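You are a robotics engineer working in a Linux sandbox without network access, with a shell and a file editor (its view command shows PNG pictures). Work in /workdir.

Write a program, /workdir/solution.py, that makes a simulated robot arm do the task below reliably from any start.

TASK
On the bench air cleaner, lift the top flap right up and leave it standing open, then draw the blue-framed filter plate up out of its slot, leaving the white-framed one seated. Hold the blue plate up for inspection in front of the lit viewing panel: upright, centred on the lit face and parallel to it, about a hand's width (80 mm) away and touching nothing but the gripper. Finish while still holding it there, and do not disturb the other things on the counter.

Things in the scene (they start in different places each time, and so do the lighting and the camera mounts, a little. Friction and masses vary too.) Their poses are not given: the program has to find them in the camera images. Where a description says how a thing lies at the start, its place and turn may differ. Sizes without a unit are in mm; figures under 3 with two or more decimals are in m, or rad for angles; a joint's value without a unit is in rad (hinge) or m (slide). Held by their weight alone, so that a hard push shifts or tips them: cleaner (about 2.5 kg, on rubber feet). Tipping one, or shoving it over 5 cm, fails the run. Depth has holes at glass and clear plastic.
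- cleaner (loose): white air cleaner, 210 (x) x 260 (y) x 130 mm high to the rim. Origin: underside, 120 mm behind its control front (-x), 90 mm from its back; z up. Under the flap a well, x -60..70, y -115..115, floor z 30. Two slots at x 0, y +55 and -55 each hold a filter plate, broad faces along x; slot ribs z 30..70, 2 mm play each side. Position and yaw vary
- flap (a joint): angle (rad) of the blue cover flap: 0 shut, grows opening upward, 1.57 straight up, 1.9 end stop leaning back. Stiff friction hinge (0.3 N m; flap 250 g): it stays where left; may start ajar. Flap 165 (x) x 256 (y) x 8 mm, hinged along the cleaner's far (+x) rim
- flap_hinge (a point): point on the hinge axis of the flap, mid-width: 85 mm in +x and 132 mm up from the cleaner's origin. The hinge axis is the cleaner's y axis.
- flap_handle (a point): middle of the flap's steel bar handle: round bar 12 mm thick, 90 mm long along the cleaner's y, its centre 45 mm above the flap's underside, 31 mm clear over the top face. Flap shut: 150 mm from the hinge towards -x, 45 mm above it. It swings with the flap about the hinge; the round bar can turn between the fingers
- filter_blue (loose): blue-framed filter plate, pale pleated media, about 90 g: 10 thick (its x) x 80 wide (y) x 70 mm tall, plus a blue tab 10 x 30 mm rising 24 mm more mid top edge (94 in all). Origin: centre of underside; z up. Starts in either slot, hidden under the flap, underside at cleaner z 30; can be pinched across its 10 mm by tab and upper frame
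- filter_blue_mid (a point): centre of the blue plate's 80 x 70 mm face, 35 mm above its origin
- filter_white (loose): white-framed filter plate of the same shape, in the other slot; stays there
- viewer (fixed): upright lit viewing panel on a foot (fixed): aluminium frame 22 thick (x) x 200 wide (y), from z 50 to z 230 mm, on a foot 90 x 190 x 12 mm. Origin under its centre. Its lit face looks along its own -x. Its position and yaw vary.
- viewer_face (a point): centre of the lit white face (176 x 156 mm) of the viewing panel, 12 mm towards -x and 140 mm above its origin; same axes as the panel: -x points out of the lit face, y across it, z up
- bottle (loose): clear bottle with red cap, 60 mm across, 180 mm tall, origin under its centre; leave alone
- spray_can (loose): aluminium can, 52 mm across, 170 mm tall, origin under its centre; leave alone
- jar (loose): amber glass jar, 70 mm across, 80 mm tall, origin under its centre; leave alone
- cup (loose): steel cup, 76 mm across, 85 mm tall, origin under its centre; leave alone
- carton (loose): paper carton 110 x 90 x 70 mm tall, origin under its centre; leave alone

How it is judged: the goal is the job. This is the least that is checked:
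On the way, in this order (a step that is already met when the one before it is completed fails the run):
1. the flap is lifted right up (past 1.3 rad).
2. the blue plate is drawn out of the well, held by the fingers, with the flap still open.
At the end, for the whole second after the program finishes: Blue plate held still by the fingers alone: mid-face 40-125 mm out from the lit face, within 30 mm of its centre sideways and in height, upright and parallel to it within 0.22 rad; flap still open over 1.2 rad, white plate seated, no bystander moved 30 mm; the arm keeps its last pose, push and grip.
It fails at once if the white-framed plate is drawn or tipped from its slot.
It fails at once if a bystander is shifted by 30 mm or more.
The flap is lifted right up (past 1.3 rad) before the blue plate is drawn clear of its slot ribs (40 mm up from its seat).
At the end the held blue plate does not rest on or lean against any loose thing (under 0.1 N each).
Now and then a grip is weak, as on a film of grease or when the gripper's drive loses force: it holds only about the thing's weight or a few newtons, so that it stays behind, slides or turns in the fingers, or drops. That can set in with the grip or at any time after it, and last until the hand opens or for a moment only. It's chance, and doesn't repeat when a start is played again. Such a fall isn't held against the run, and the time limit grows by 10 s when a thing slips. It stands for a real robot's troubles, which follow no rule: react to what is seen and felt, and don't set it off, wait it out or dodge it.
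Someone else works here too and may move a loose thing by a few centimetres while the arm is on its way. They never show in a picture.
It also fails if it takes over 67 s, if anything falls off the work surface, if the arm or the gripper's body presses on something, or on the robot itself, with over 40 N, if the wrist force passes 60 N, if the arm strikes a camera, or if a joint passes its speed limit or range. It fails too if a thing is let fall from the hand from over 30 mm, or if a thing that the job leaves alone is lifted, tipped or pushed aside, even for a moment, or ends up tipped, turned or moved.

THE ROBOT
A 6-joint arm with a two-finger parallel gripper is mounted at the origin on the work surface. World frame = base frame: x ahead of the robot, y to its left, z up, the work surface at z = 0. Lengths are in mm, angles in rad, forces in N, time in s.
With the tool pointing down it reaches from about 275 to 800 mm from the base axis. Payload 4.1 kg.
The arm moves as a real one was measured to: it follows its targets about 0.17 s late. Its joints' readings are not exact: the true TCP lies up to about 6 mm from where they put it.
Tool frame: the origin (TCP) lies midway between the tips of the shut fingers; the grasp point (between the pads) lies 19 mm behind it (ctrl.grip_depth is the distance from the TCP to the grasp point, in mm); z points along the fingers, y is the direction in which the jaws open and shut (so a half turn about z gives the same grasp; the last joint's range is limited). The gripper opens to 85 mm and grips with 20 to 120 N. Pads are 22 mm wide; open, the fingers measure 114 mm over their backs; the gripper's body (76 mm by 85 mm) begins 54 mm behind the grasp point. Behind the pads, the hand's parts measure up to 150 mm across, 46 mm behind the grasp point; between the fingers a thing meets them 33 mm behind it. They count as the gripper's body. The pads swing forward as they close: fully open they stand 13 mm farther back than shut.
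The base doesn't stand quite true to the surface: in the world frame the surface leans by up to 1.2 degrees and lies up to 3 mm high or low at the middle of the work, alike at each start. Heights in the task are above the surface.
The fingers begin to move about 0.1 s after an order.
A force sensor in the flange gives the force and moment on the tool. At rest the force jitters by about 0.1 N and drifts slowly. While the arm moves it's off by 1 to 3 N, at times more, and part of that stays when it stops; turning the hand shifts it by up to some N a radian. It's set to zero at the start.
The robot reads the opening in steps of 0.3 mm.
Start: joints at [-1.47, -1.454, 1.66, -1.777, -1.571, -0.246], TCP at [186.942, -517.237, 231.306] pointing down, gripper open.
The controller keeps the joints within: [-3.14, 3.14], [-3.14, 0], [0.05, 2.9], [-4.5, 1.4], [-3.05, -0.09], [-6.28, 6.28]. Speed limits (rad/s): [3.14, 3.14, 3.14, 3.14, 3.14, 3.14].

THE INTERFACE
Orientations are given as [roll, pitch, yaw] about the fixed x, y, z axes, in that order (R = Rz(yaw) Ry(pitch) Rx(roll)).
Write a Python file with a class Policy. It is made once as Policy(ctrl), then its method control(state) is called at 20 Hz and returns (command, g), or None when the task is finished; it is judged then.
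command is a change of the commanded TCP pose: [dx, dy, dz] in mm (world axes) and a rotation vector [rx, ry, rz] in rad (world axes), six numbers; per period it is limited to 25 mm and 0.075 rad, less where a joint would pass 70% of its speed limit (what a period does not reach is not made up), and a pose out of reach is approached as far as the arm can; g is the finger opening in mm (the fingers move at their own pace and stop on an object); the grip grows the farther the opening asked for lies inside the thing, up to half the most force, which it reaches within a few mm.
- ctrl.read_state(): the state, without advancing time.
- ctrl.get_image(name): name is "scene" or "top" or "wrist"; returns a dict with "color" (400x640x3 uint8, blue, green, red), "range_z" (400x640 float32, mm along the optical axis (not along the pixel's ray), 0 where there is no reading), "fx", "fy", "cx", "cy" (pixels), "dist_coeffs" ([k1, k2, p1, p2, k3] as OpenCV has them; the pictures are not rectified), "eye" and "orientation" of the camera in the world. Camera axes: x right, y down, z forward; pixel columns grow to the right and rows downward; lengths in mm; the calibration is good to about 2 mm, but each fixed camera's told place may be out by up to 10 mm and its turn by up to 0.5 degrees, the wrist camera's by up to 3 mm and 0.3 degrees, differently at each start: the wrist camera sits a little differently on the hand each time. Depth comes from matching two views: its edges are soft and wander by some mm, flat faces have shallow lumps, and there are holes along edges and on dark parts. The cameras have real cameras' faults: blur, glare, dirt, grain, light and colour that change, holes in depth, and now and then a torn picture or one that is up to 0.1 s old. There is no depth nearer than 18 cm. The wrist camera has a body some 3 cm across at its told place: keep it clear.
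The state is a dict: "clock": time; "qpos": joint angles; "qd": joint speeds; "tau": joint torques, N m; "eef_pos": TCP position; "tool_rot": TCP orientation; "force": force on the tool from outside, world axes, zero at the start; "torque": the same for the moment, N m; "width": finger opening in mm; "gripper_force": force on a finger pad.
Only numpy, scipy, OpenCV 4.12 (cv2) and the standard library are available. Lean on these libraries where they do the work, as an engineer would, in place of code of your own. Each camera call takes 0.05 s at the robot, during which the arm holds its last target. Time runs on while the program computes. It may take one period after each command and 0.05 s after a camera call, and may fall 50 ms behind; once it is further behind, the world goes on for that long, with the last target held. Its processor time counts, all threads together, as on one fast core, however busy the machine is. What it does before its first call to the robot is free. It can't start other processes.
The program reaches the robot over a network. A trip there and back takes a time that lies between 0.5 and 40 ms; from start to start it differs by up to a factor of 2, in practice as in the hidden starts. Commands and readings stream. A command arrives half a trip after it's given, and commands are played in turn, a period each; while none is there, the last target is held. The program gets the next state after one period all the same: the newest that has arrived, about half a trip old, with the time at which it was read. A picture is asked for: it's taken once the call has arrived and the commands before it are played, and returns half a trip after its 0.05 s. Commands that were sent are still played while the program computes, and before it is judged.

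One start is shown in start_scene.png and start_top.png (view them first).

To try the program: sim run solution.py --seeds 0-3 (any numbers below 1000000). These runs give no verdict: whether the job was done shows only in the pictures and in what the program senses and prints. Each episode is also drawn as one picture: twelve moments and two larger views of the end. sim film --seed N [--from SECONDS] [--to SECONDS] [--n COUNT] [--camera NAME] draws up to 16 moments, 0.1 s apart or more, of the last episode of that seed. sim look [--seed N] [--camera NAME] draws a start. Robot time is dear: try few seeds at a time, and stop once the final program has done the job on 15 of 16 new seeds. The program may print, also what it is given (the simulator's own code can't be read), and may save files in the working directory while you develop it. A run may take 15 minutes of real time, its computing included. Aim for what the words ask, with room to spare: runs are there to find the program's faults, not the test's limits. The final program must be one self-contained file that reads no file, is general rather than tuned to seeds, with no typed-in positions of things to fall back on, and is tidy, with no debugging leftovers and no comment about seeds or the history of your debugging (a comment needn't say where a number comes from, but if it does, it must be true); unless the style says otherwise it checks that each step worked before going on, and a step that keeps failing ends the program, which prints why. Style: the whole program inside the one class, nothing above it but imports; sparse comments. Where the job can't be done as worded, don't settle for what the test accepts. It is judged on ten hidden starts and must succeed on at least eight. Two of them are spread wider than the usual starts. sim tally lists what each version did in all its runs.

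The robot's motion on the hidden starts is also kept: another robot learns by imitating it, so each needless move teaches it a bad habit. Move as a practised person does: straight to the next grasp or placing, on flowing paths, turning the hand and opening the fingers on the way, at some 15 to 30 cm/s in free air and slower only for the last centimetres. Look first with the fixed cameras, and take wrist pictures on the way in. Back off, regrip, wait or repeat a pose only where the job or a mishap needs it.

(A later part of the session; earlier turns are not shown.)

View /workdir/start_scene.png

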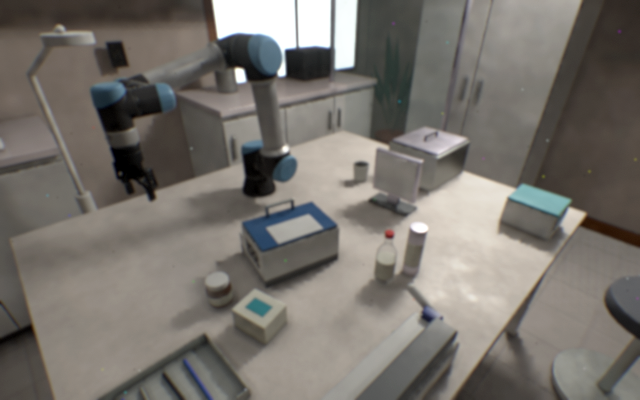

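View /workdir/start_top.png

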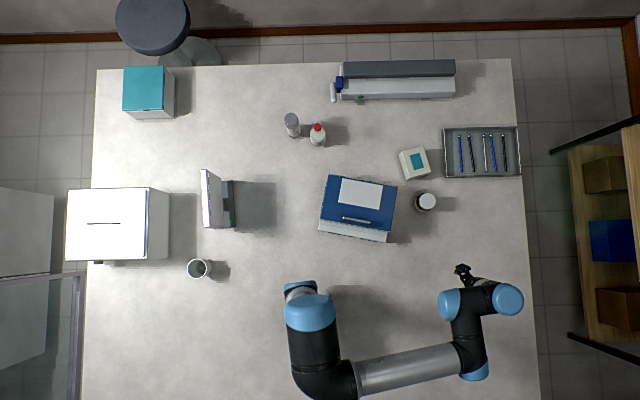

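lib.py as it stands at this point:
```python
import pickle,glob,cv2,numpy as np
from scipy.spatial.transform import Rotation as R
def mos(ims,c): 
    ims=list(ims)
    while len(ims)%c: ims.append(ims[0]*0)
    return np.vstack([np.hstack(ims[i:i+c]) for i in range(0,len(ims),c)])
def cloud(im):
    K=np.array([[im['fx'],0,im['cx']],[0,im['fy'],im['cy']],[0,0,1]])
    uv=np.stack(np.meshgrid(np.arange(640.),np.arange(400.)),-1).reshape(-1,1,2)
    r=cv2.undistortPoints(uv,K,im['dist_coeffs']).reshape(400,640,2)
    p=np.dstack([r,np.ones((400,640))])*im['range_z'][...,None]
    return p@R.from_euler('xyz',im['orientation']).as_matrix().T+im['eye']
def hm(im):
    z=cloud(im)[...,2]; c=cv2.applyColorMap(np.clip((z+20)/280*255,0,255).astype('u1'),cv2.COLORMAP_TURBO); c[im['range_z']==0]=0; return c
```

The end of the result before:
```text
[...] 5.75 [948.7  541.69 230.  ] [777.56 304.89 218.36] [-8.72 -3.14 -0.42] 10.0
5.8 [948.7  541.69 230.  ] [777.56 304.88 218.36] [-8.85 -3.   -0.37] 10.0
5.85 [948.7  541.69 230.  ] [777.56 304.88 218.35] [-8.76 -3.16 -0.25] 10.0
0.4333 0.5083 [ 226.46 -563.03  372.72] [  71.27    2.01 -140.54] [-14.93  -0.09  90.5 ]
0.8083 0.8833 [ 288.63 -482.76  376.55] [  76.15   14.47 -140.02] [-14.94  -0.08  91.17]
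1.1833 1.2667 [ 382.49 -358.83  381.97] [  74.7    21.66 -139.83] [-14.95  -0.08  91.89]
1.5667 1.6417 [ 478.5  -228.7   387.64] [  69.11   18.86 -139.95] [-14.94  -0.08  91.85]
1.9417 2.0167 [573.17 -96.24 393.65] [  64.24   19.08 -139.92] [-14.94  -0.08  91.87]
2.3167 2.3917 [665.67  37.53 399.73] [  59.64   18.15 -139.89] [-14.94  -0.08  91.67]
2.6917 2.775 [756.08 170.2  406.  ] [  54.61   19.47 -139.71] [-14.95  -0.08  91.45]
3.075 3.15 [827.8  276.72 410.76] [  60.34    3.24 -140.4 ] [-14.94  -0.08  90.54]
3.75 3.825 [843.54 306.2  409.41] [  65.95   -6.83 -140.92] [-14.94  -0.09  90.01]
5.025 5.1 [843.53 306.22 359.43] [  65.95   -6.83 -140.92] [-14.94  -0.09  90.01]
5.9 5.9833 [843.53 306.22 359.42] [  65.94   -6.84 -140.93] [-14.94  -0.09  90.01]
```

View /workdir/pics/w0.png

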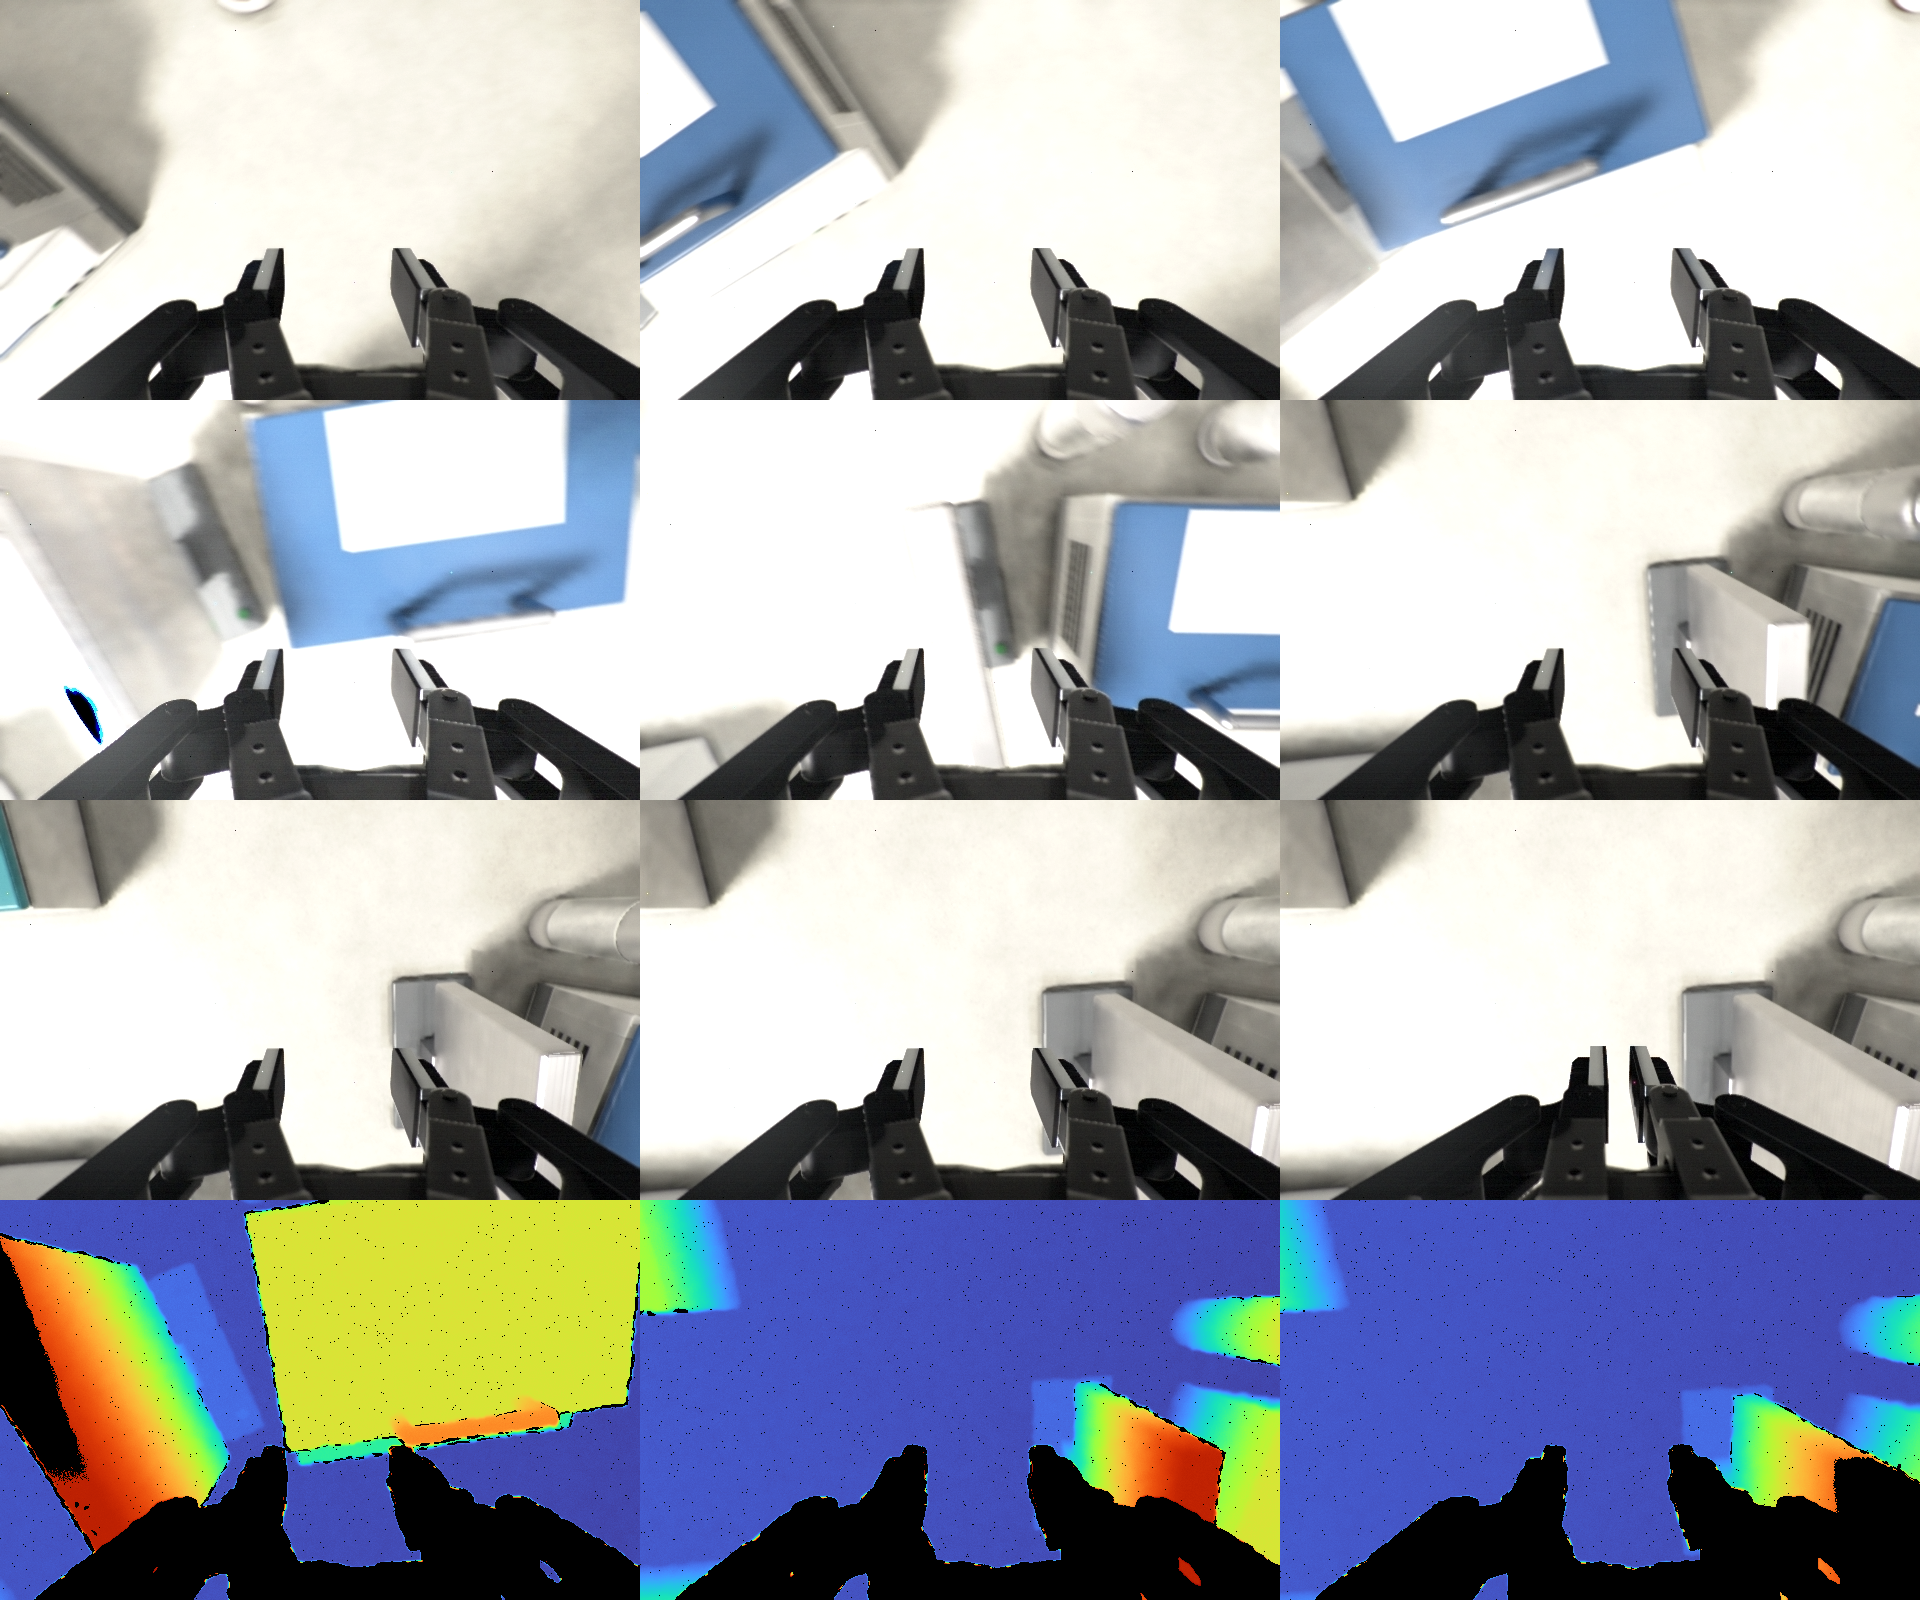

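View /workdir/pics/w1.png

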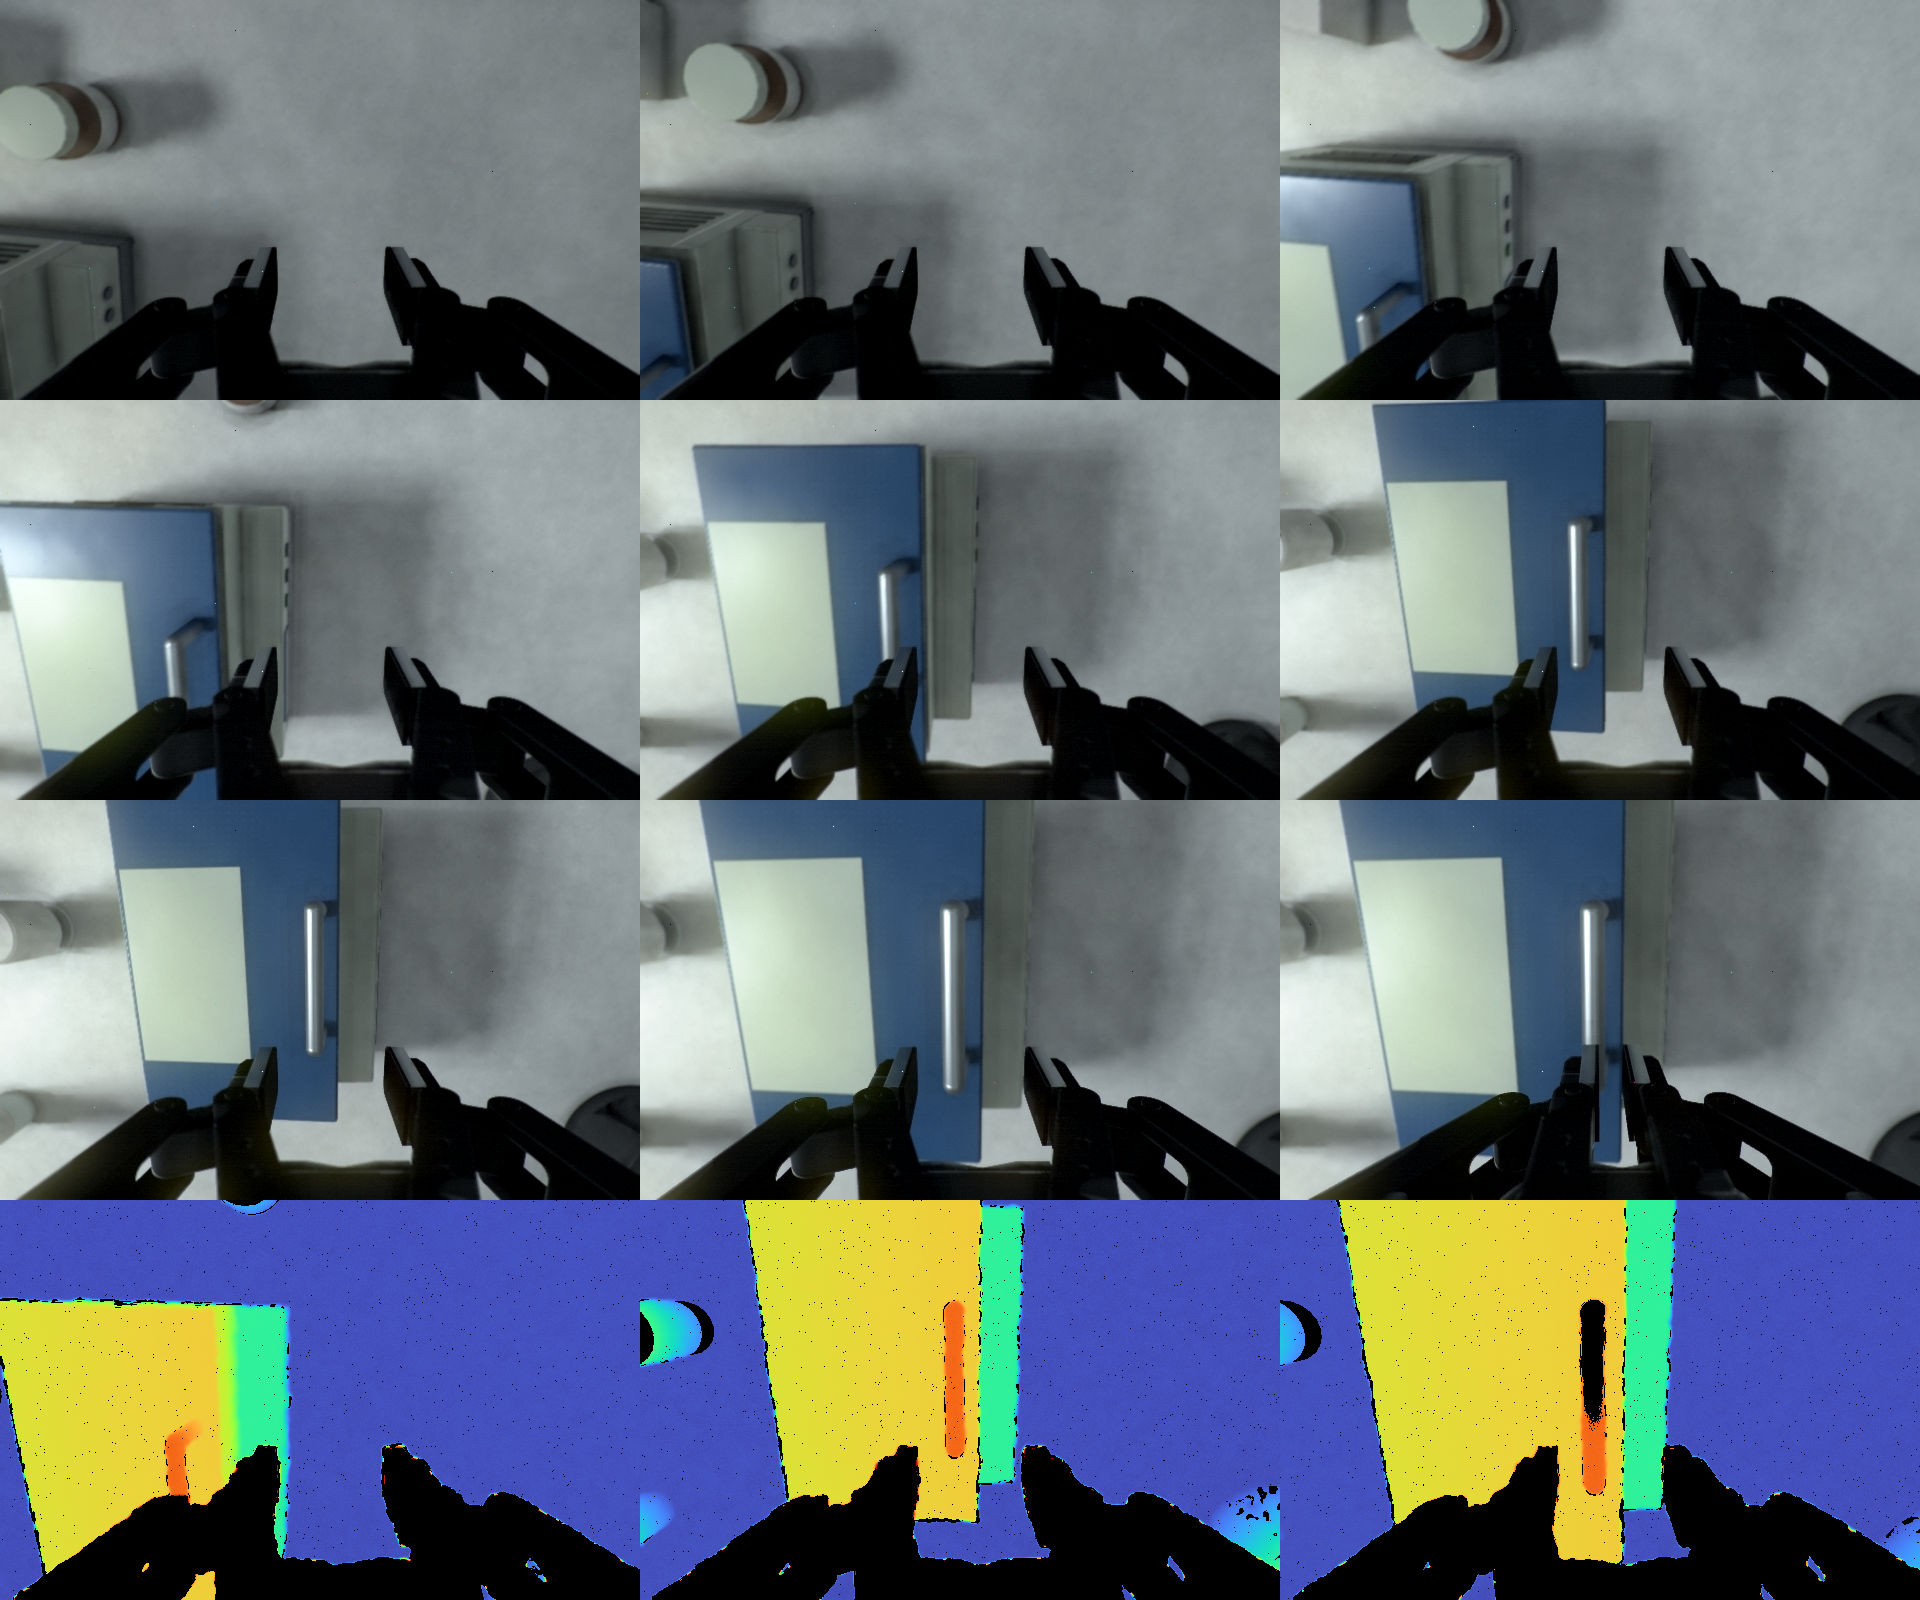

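```bash
cd /workdir; cat > per.py <<'E'
from types import SimpleNamespace

import cv2
import numpy as np
from scipy.ndimage import gaussian_filter1d
from scipy.optimize import least_squares
from scipy.spatial.transform import Rotation


class Policy:
    HINGE = np.array([85.0, 0.0, 132.0])
    HANDLE = np.array([150.0, 0.0, 45.0])

    @staticmethod
    def rz(yaw):
        c, s = np.cos(yaw), np.sin(yaw)
        return np.array([[c, -s, 0], [s, c, 0], [0, 0, 1]])

    def to_world(self, pose, points):
        return np.asarray(points, float) @ self.rz(pose[3]).T + pose[:3]

    def to_local(self, pose, points):
        return (points - pose[:3]) @ self.rz(pose[3])

    def flap_frame(self, pose, angle):
        """Hinge point and rows: hinge to free edge, along the hinge, out of the top face."""
        c, s = np.cos(angle), np.sin(angle)
        return self.to_world(pose, self.HINGE), np.array([[-c, 0, s], [0, 1, 0], [s, 0, c]]) @ self.rz(pose[3]).T

    def look(self, name):
        im = self.ctrl.get_image(name)
        step = 2 if name == "wrist" else 1
        lens = np.array([[im["fx"], 0, im["cx"]], [0, im["fy"], im["cy"]], [0, 0, 1]])
        if name not in self.rays:
            grid = cv2.initInverseRectificationMap(lens, im["dist_coeffs"], None, np.eye(3), (640, 400), cv2.CV_32FC1)
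            self.rays[name] = np.dstack([*grid, np.ones((400, 640), np.float32)])[::step, ::step].copy()
        axes = Rotation.from_euler("xyz", im["orientation"]).as_matrix()
        depth = im["range_z"][::step, ::step]
        xyz = (self.rays[name] * np.where(depth > 0, depth, np.nan)[..., None]) @ axes.T + im["eye"]
        b, g, r = cv2.split(cv2.blur(im["color"], (3, 3)).astype(np.float32))
        blue = (b - r) / (b + r + 20)
        lit = blue[::8, ::8][g[::8, ::8] > 40]
        blue -= np.clip(np.percentile(lit, 30), -0.15, 0.15) if lit.size else 0
        hand = np.zeros((400, 640), np.uint8)
        if name == "wrist":
            hand[235:] = im["range_z"][235:] == 0
            hand = cv2.dilate(cv2.morphologyEx(hand, cv2.MORPH_OPEN, np.ones((9, 9))), np.ones((9, 9)))
        return SimpleNamespace(xyz=xyz, depth=depth, blue=blue, is_blue=((blue > 0.2) & (b > 1.15 * g))[::step, ::step],
                               hand=hand, eye=np.array(im["eye"]), axes=axes, lens=lens, dist=im["dist_coeffs"])

    @staticmethod
    def project(view, points):
        cam = (points - view.eye) @ view.axes
        x, y = np.moveaxis(np.clip(cam[..., :2] / np.maximum(cam[..., 2:], 1), -1.2, 1.2), -1, 0)
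        k1, k2, p1, p2, k3 = view.dist
        r2 = x * x + y * y
        radial = 1 + r2 * (k1 + r2 * (k2 + r2 * k3))
        u = view.lens[0, 0] * (x * radial + 2 * p1 * x * y + p2 * (r2 + 2 * x * x)) + view.lens[0, 2]
        v = view.lens[1, 1] * (y * radial + 2 * p2 * x * y + p1 * (r2 + 2 * y * y)) + view.lens[1, 2]
        return u.astype(np.float32), v.astype(np.float32)

    @staticmethod
    def thin(points, count):
        return points[::max(1, len(points) // count)]

    @staticmethod
    def fit_plane(points, gates):
        """Coefficients of z = a x + b y + c, dropping outliers at each gate."""
        rows = np.c_[points[:, :2], np.ones(len(points))]
        plane = np.array([0, 0, np.median(points[:, 2])])
        for gate in gates:
            near = abs(rows @ plane - points[:, 2]) < gate
            plane = np.linalg.lstsq(rows[near], points[near, 2], rcond=None)[0]
        return plane

    def level(self, view):
        """A fixed camera's points with z measured from the work surface, and that surface's plane."""
        p = view.xyz[::4, ::4].reshape(-1, 3)
        plane = self.fit_plane(p[(abs(p[:, 2]) < 45) & (np.hypot(p[:, 0], p[:, 1]) < 900)], (30, 12, 7))
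        flat = view.xyz.copy()
        flat[..., 2] -= flat[..., 0] * plane[0] + flat[..., 1] * plane[1] + plane[2]
        return flat, plane

    @staticmethod
    def blobs(mask, least):
        count, labels, stats, _ = cv2.connectedComponentsWithStats(mask.astype(np.uint8))
        return [labels == i for i in range(1, count) if stats[i, cv2.CC_STAT_AREA] >= least]

    @staticmethod
    def rectangle(points):
        """Centre, short side, long side and direction of the short side of the enclosing rectangle."""
        centre, (a, b), turn = cv2.minAreaRect(points[:, :2].astype(np.float32))
        return np.array(centre), min(a, b), max(a, b), np.radians(turn if a < b else turn + 90)

    def find_cleaner(self, view):
        flat, table = self.level(view)
        raised = (flat[..., 2] > 118) & (flat[..., 2] < 225) & (np.hypot(flat[..., 0], flat[..., 1]) > 220)
        for seed in sorted(self.blobs(raised & view.is_blue, 150), key=np.count_nonzero, reverse=True):
            a, b, c = self.fit_plane(flat[seed], (40, 12, 7))
            face = raised & (abs(flat[..., 2] - a * flat[..., 0] - b * flat[..., 1] - c) < 10)
            face = cv2.morphologyEx(face.astype(np.uint8) | seed, cv2.MORPH_CLOSE, np.ones((3, 3)))
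            for blob in self.blobs(cv2.morphologyEx(face, cv2.MORPH_OPEN, np.ones((7, 7))), 600):
                if not (blob & seed).any():
                    continue
                centre, short, long, yaw = self.rectangle(flat[blob & raised])
                if abs(short - 165) > 40 or abs(long - 256) > 45:
                    continue
                pose = np.r_[centre, 0, yaw]
                local = self.to_local(pose, flat[(flat[..., 2] > 60) & (flat[..., 2] < 115)])
                ledge = local[(abs(local[:, 1]) < 110) & (abs(abs(local[:, 0]) - 108) < 12), 0]
                if (ledge > 0).sum() > (ledge < 0).sum():
                    yaw += np.pi
                pose = np.r_[centre, table @ np.r_[centre, 1], np.angle(np.exp(1j * yaw))]
                return self.fit_flap(view, pose) or (pose, self.flap_angle(view, pose) or 0.0)
        return None

    def flap_angle(self, view, pose):
        """The commonest angle about the hinge among the points the flap could sweep."""
        p = self.to_local(pose, view.xyz.reshape(-1, 3)) - self.HINGE
        p = p[(abs(p[:, 1]) < 120) & (p[:, 2] > -8)]
        radius = np.hypot(p[:, 0], p[:, 2])
        swept = (radius > 70) & (radius < 165)
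        angles = np.arctan2(p[swept, 2], -p[swept, 0]) - 8 / radius[swept]
        counts, edges = np.histogram(angles, 105, (-0.1, 2.0))
        if counts.sum() < 150:
            return None
        return edges[gaussian_filter1d(counts.astype(float), 1.5).argmax()] + 0.01

    def flap_edges(self, view, pose, angle, reach):
        """Points where the flap's blue ends, with the flap axis and coordinate each should have."""
        hinge, axes = self.flap_frame(pose, angle)
        eye = axes @ (view.eye - hinge)
        beside_label = np.r_[np.linspace(-118, -88, 8), np.linspace(88, 118, 8)]
        along_side = np.linspace(15, 150, 16)
        offsets = np.arange(-reach, reach + 1.0)
        found = []
        for axis, edge, sign, spots in ((0, 165, 1, beside_label), (0, 0, -1, beside_label),
                                        (1, 128, 1, along_side), (1, -128, -1, along_side)):
            strip = np.zeros((len(spots), len(offsets), 3))
            strip[..., axis] = edge + sign * offsets
            strip[..., 1 - axis] = spots[:, None]
            strip[..., 2] = 0 if sign * (eye[axis] - edge) > 0 else 8
            strip = strip @ axes + hinge
            u, v = self.project(view, strip)
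            blue = cv2.remap(view.blue, u, v, cv2.INTER_LINEAR, borderMode=cv2.BORDER_REPLICATE)
            hidden = cv2.remap(view.hand, u, v, cv2.INTER_NEAREST, borderValue=1)
            drop = -gaussian_filter1d(blue, 1.5, axis=1, order=1)
            drop[cv2.dilate(hidden, np.ones((1, 7))) > 0] = 0
            for row, at in enumerate(drop.argmax(axis=1)):
                if drop[row, at] > 0.018 and 0 < at < 2 * reach and drop[row, at - 1] and drop[row, at + 1]:
                    found.append([*strip[row, at], axis, edge])
        return np.array(found).reshape(-1, 5)

    def fit_flap(self, view, pose):
        """Cleaner pose and flap angle from the flap's face in depth and its outline in colour."""
        angle = self.flap_angle(view, pose)
        if angle is None:
            return None
        cloud = self.thin(view.xyz[view.depth > 0], 12000 if view.hand.any() else 10 ** 6)
        guess = np.r_[pose, angle]
        for reach, gate in ((60, 20), (20, 8), (7, 6)):
            hinge, axes = self.flap_frame(guess, guess[4])
            local = (cloud - hinge) @ axes.T
            face = self.thin(cloud[(abs(local - [82, 0, 8]) < [72, 118, gate]).all(axis=1)], 200)
            edges = self.flap_edges(view, guess, guess[4], reach)
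            if len(face) < 50 or len(edges) < 12:
                return None
            which = edges[:, 3].astype(int)

            def misfit(q, start=guess):
                hinge, axes = self.flap_frame(q, q[4])
                return np.r_[((edges[:, :3] - hinge) * axes[which]).sum(axis=1) - edges[:, 4],
                             0.5 * ((face - hinge) @ axes[2] - 8), (q - start) * [0.02, 0.02, 0.02, 2, 2]]

            fit = least_squares(misfit, guess, loss="soft_l1", x_scale=[1, 1, 1, 0.01, 0.01], max_nfev=12)
            guess = fit.x
        good = abs(fit.fun[:len(edges)]) < 2.5
        self.dbg = (len(edges), good[which == 0].sum(), good[which == 1].sum(), fit.fun[:len(edges)].std().round(2))
        if good[which == 0].sum() < 6 or good[which == 1].sum() < 6:
            return None
        return guess[:4], guess[4]

    def find_viewer(self, view, facing):
        """Pose of the lit face: the one thin wall, 200 mm long, whose top is 230 mm up."""
        flat, table = self.level(view)
        spread = cv2.morphologyEx(np.where(view.depth > 0, view.depth, 0), cv2.MORPH_GRADIENT, np.ones((2, 2)))
        p = flat[(flat[..., 2] > 192) & (abs(flat[..., :2]) < 999).all(axis=-1) & (spread < 40)]
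        cells = ((p[:, :2] + 1000) / 5).astype(int)
        grid = np.zeros((400, 400), np.uint8)
        grid[cells[:, 0], cells[:, 1]] = 1
        best = None
        for blob in self.blobs(cv2.dilate(grid, np.ones((4, 4))), 150):
            ridge = p[blob[cells[:, 0], cells[:, 1]]]
            along = cv2.fitLine(ridge[:, :2].astype(np.float32), cv2.DIST_HUBER, 0, 0.01, 0.01).ravel()
            pose = np.r_[along[2:], 0, np.arctan2(along[0], -along[1])]
            low, high = np.percentile(self.to_local(pose, ridge), [2, 98], axis=0)
            cost = abs(high[1] - low[1] - 190) + abs(high[2] - 230) + 2 * max(high[0] - low[0] - 35, 0)
            if cost < 55 and (best is None or cost < best[0]):
                best = cost, self.to_world(pose, (low + high) / 2)[:2], pose[3]
        if best is None:
            return None
        cost, centre, yaw = best
        if (facing[:2] - centre) @ [np.cos(yaw), np.sin(yaw)] > 0:
            yaw += np.pi
        pose = np.r_[centre, table @ np.r_[centre, 1], yaw]
        pose[:3] = self.to_world(pose, [-12, 0, 140])
        self.dbg=cost
        return self.fit_viewer(view, pose) if self.fit_viewer(view, pose) is not None else pose

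    def fit_viewer(self, view, pose):
        """Refine the lit face's pose on its depth points."""
        cloud = view.xyz[(abs(view.xyz[..., 2] - pose[2]) < 75)]
        cloud = self.thin(cloud[(abs(self.to_local(pose, cloud)[:, :2]) < [35, 140]).all(axis=1)], 4000)
        if len(cloud) < 150 or self.to_local(pose, view.eye)[0] > -30:
            return None
        pose = pose.copy()
        for gate in (30, 10, 5):
            local = self.to_local(pose, cloud)
            face = local[(abs(local[:, 0]) < gate) & (abs(local[:, 1]) < 125)]
            if len(face) < 100:
                return None
            vx, vy, x, y = cv2.fitLine(face[:, :2].astype(np.float32), cv2.DIST_L1, 0, 0.01, 0.01).ravel()
            pose = np.r_[self.to_world(pose, [x - y * vx / vy, 0, 0]), pose[3] - np.arctan(vx / vy)]
        low, high = np.percentile(face[:, 1], [1, 99])
        if high - low < 100:
            return None
        shift = (low + high) / 2 if high - low > 185 else np.clip(0, high - 98, low + 98)
        pose[:3] = self.to_world(pose, [0, shift, 0])
        self.dbg2=high-low
        return pose
E
cat > t1.py <<'E'
from lib import *; import time,sys
from per import Policy
cv2.setNumThreads(1)
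np.set_printoptions(precision=3,suppress=True,linewidth=200)
class C:
    def get_image(s,n): return s.im
p=Policy();p.ctrl=C();p.rays={}
def V(im,n): p.ctrl.im=im; return p.look(n)
for f in sorted(glob.glob('data/cap*')):
    d=pickle.load(open(f,'rb'))
    for n in('top','top2','scene'):
        t=time.time();v=V(d[n],n.strip('2'));t1=time.time();r=p.find_cleaner(v);a=p.dbg;t2=time.time();w=p.find_viewer(v,d['scene']['eye'])
        print(n,r,a,w,p.dbg,p.dbg2,np.array([t1-t,t2-t1,time.time()-t2]))
for f in sorted(glob.glob('data/p1*')):
    log,ims=pickle.load(open(f,'rb'))
    pose,a=p.find_cleaner(V(ims[0],'top'));print(pose,a); vw=p.find_viewer(V(ims[0],'top'),ims[1]['eye']);print(vw)
    for im in ims:
        if im['name']=='wrist':
            t=time.time();v=V(im,'wrist');r=p.fit_flap(v,pose);print(round(im['t'],2),r,p.dbg,round(time.time()-t,3),p.fit_viewer(v,vw))
            if r:
                h,ax=p.flap_frame(*r);L=(v.xyz.reshape(-1,3)-h)@ax.T;L=L[(abs(L-[150,0,48])<[15,60,8]).all(1)]
                if len(L):print('    handle',np.percentile(L,[2,50,98],axis=0).T.ravel().round(1), 'shifted',[p.fit_flap(v,pose+s) for s in([35,25,0,.1],[-30,-35,0,-.1])])
    print(np.array([st['force'] for st,_,_ in log[::8]]).T.round(1))
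E
OMP_NUM_THREADS=1 OPENBLAS_NUM_THREADS=1 python3 t1.py
```

```text
top (array([ 550.917, -229.044,    4.642,    0.042]), np.float64(0.08999999999999998)) (64, np.int64(4), np.int64(0), np.float64(3.44)) [581.862 384.878 142.751   2.273] 8.541964724893603 200.3311746697226 [0.095 0.131 0.099]
top2 (array([ 549.639, -227.665,    4.939,    0.029]), np.float64(0.08999999999999998)) (64, np.int64(7), np.int64(0), np.float64(3.47)) [580.033 383.341 143.209   2.259] 14.773399892617618 194.33925118417977 [0.017 0.117 0.103]
scene (array([ 544.415, -215.556,   -6.025,    0.024]), np.float64(0.06999999999999999)) (32, np.int64(0), np.int64(16), np.float64(2.98)) [574.732 393.418 134.05    2.266] 8.713847246114511 179.28456744764998 [0.065 0.104 0.154]
top (array([539.546, -53.801,   8.62 ,  -0.205]), np.float64(0.029999999999999992)) (64, np.int64(2), np.int64(7), np.float64(3.28)) [546.913 397.491 150.744   1.944] 16.450489736691964 186.93025768342483 [0.011 0.121 0.115]
top2 (array([539.333, -54.762,   8.728,  -0.205]), np.float64(0.01)) (64, np.int64(0), np.int64(9), np.float64(3.42)) [544.416 396.136 150.951   1.939] 18.586081713917423 181.69551128249236 [0.016 0.147 0.102]
scene (array([526.883, -46.719,   5.973,   2.911]), np.float64(-0.01985485694717106)) (24, np.int64(8), np.int64(16), np.float64(0.81)) [539.665 406.367 148.14    1.96 ] 13.603756091968421 178.08200439016406 [0.012 0.1   0.134]
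top (array([ 502.022, -127.391,   -4.07 ,    0.224]), np.float64(0.06458419534549661)) (64, np.int64(22), np.int64(26), np.float64(2.18)) [602.617 379.501 139.927   1.821] 15.915271880367158 191.67347692390337 [0.011 0.091 0.11 ]
top2 (array([ 501.753, -127.465,   -5.172,    0.221]), np.float64(0.0866158798266822)) (64, np.int64(23), np.int64(25), np.float64(2.19)) [603.343 381.33  139.559   1.79 ] 11.221703358030453 188.52360776171224 [0.017 0.103 0.113]
scene (array([ 510.912, -146.19 ,    1.12 ,    0.247]), np.float64(0.07885071238242844)) (40, np.int64(16), np.int64(16), np.float64(2.63)) [619.011 362.744 145.299   1.836] 14.65344778717349 184.895011743718 [0.011 0.098 0.147]
top (array([626.125, -42.803,  12.115,  -0.254]), np.float64(0.009489945901132397)) (46, np.int64(12), np.int64(18), np.float64(2.48)) [664.418 175.246 154.135   1.544] 9.409231117181065 191.9145661845415 [0.016 0.078 0.11 ]
top2 (array([626.635, -42.911,  12.014,  -0.253]), np.float64(0.015564378108804658)) (46, np.int64(9), np.int64(18), np.float64(2.45)) [659.101 173.061 153.819   1.552] 12.816693598233996 184.87005093750088 [0.012 0.124 0.127]
scene (array([625.822, -45.249,  12.17 ,   2.936]), np.float64(0.01)) (16, np.int64(0), np.int64(16), np.float64(0.72)) [658.538 178.224 153.852   1.556] 8.488130856336028 191.29684290177397 [0.014 0.1   0.149]
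top (array([ 534.396, -176.561,   -8.064,   -0.222]), np.float64(0.09735243978059803)) (64, np.int64(6), np.int64(8), np.float64(3.16)) [599.192 290.678 134.958   1.751] 10.545273949242898 193.52935735537028 [0.012 0.105 0.099]
top2 (array([ 537.127, -178.388,   -6.444,   -0.212]), np.float64(0.08999999999999998)) (64, np.int64(3), np.int64(6), np.float64(3.15)) [597.797 289.539 134.737   1.751] 7.177068412288008 193.94600635166037 [0.012 0.111 0.098]
scene (array([ 550.906, -178.576,   23.841,    2.921]), np.float64(-0.07206403860962465)) (31, np.int64(8), np.int64(16), np.float64(3.2)) [599.47  286.222 153.982   1.744] 9.850834677086993 185.0236444712212 [0.012 0.101 0.157]
top (array([ 492.373, -144.964,    2.064,   -0.114]), np.float64(0.048151807318774435)) (64, np.int64(13), np.int64(6), np.float64(2.92)) [542.986 319.807 144.282   2.156] 10.756169115231614 193.98595646248333 [0.015 0.123 0.109]
top2 (array([ 492.418, -145.166,    2.156,   -0.115]), np.float64(0.044155680143856506)) (64, np.int64(11), np.int64(9), np.float64(2.97)) [542.882 320.235 144.039   2.148] 10.929652591348997 190.6958670379483 [0.016 0.102 0.103]
scene (array([ 504.482, -149.109,   11.333,    2.981]), np.float64(-0.0483796172151338)) (25, np.int64(7), np.int64(9), np.float64(2.36)) [544.344 320.06  142.91    2.164] 13.895379528796468 181.2645154476635 [0.013 0.098 0.14 ]
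top (array([600.839, -43.336,   5.962,  -0.058]), np.float64(0.11)) (64, np.int64(2), np.int64(3), np.float64(3.33)) [608.674 293.627 144.759   2.101] 10.711738294694754 186.77251285348302 [0.013 0.145 0.104]
top2 (array([603.271, -43.842,   6.183,  -0.046]), np.float64(0.11)) (64, np.int64(10), np.int64(5), np.float64(3.18)) [609.783 295.286 144.888   2.102] 17.404950025000517 188.79663360056026 [0.011 0.136 0.113]
scene None 17.404950025000517 [619.32  302.279 146.522   2.114] 19.126967959396353 183.68433503649112 [0.018 0.01  0.147]
top (array([530.688,  33.281,   4.181,  -0.118]), np.float64(0.05000000000000001)) (64, np.int64(2), np.int64(24), np.float64(2.88)) [521.924 411.101 145.209   1.878] 8.55834735372207 181.7048041770755 [0.012 0.123 0.119]
top2 (array([530.125,  31.933,   4.275,  -0.125]), np.float64(0.05000000000000001)) (64, np.int64(2), np.int64(24), np.float64(2.89)) [522.043 414.247 145.176   1.891] 12.273418896749575 188.97522135043857 [0.011 0.107 0.113]
scene (array([531.243,  38.046,   8.829,   3.   ]), np.float64(0.01)) (15, np.int64(0), np.int64(13), np.float64(1.32)) [532.693 419.999 150.943   1.905] 18.491078519536956 179.46976972510623 [0.013 0.099 0.144]
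[626.125 -42.803  12.115  -0.254] 0.009489945901132397
[664.418 175.246 154.135   1.544]
0.43 None 9.409231117181065 0.057 None
0.81 None 9.409231117181065 0.009 None
1.18 None 9.409231117181065 0.008 None
1.57 (array([621.365, -41.811,   5.199,  -0.236]), np.float64(-0.003760682358308103)) (19, np.int64(8), np.int64(11), np.float64(0.0)) 0.038 None
    handle [145.  151.2 155.6 -52.  -32.5  -3.3  40.9  50.1  52.2] shifted [(array([621.606, -41.877,   5.198,  -0.237]), np.float64(-0.0036225353658153247)), (array([621.491, -41.764,   5.284,  -0.236]), np.float64(-0.005051773547369965))]
1.94 (array([621.459, -43.924,   5.69 ,  -0.239]), np.float64(-0.008809480105890005)) (44, np.int64(21), np.int64(19), np.float64(1.56)) 0.046 [659.873 176.104 154.135   1.553]
    handle [145.2 149.5 156.1 -48.5  -2.   46.3  41.3  50.3  52.2] shifted [(array([621.424, -44.005,   5.729,  -0.24 ]), np.float64(-0.009598582554169928)), (array([621.322, -44.124,   5.722,  -0.239]), np.float64(-0.00913819815241133))]
2.32 (array([622.951, -43.596,   4.556,  -0.231]), np.float64(-0.005583006564772334)) (49, np.int64(24), np.int64(13), np.float64(1.79)) 0.032 [662.373 175.011 154.135   1.559]
    handle [146.2 150.  158.5 -46.7   0.7  47.8  40.8  50.   52.2] shifted [(array([622.86 , -43.642,   4.79 ,  -0.232]), np.float64(-0.007859911511496747)), (array([623.175, -43.586,   4.514,  -0.23 ]), np.float64(-0.005359144317395054))]
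2.69 (array([619.554, -45.606,   3.905,  -0.245]), np.float64(-0.003763205594438468)) (22, np.int64(8), np.int64(14), np.float64(0.42)) 0.027 None
    handle [144.7 147.4 158.2  13.2  33.2  50.8  41.1  49.   51.7] shifted [(array([619.625, -45.681,   4.08 ,  -0.244]), np.float64(-0.006323021353916232)), (array([620.007, -45.673,   4.136,  -0.242]), np.float64(-0.0060805181041985535))]
3.08 None (14, np.int64(4), np.int64(10), np.float64(0.0)) 0.033 None
3.75 None (14, np.int64(4), np.int64(10), np.float64(0.0)) 0.01 None
5.03 None (14, np.int64(4), np.int64(10), np.float64(0.0)) 0.006 None
5.9 None (14, np.int64(4), np.int64(10), np.float64(0.0)) 0.006 None
[[ 0.  -1.5 -3.1 -5.2 -7.6 -9.4 -7.7 -9.1 -8.9 -8.5 -8.9 -8.6 -9. ]
 [ 0.  -1.2 -0.  -0.4 -1.7 -3.2 -1.4 -2.9 -2.3 -2.7 -3.  -2.9 -2.9]
 [ 0.   0.3 -0.1 -0.5  0.2 -0.6  0.3 -0.1  0.4 -0.4 -0.2 -0.5 -0.3]]
[ 502.022 -127.391   -4.07     0.224] 0.06458419534549661
[602.617 379.501 139.927   1.821]
0.44 None 15.915271880367158 0.007 None
0.82 None 15.915271880367158 0.009 None
1.21 None 15.915271880367158 0.013 None
1.59 None 15.915271880367158 0.011 None
1.97 (array([ 514.535, -142.736,    5.378,    0.215]), np.float64(0.07578927588567497)) (18, np.int64(8), np.int64(10), np.float64(0.03)) 0.03 None
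    handle [144.7 155.2 158.5 -51.9 -41.5 -25.9  40.6  47.9  51.7] shifted [(array([ 514.812, -142.695,    5.435,    0.216]), np.float64(0.07498199684370116)), (array([ 514.506, -142.561,    5.358,    0.219]), np.float64(0.07540587918120545))]
2.34 (array([ 512.292, -143.191,    5.596,    0.232]), np.float64(0.07626227473816169)) (25, np.int64(8), np.int64(16), np.float64(0.79)) 0.033 None
    handle [142.8 153.1 156.6 -49.5 -31.9 -10.3  40.9  49.1  51.4] shifted [(array([ 512.275, -143.121,    5.468,    0.231]), np.float64(0.07684327300562092)), (array([ 512.336, -143.189,    5.829,    0.231]), np.float64(0.07314492946199672))]
2.72 (array([ 512.389, -142.055,    5.78 ,    0.221]), np.float64(0.07362391957322528)) (37, np.int64(19), np.int64(16), np.float64(1.21)) 0.039 None
    handle [143.7 151.7 156.  -51.  -24.1   4.4  41.9  49.8  52. ] shifted [(array([ 512.014, -142.398,    5.899,    0.22 ]), np.float64(0.07247363711774245)), (array([ 512.323, -142.267,    5.774,    0.223]), np.float64(0.07311095775466851))]
3.1 None (31, np.int64(22), np.int64(3), np.float64(1.68)) 0.032 None
3.78 None (32, np.int64(28), np.int64(4), np.float64(1.19)) 0.034 None
5.07 None (20, np.int64(20), np.int64(0), np.float64(1.25)) 0.035 None
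5.94 None (19, np.int64(17), np.int64(0), np.float64(1.61)) 0.028 None
[[ 0.   0.5 -1.1 -0.8 -0.9  0.4 -1.  -0.3 -0.1 -0.5  0.  -0.2 -0.4]
 [ 0.  -0.2 -0.1  1.   0.9 -0.2  0.1  0.4  1.1 -0.   0.2  0.1  0.2]
 [ 0.  -0.1 -0.8 -1.1 -0.6  0.7 -0.3 -0.5  0.2 -0.3  0.7  0.7  0.9]]
```

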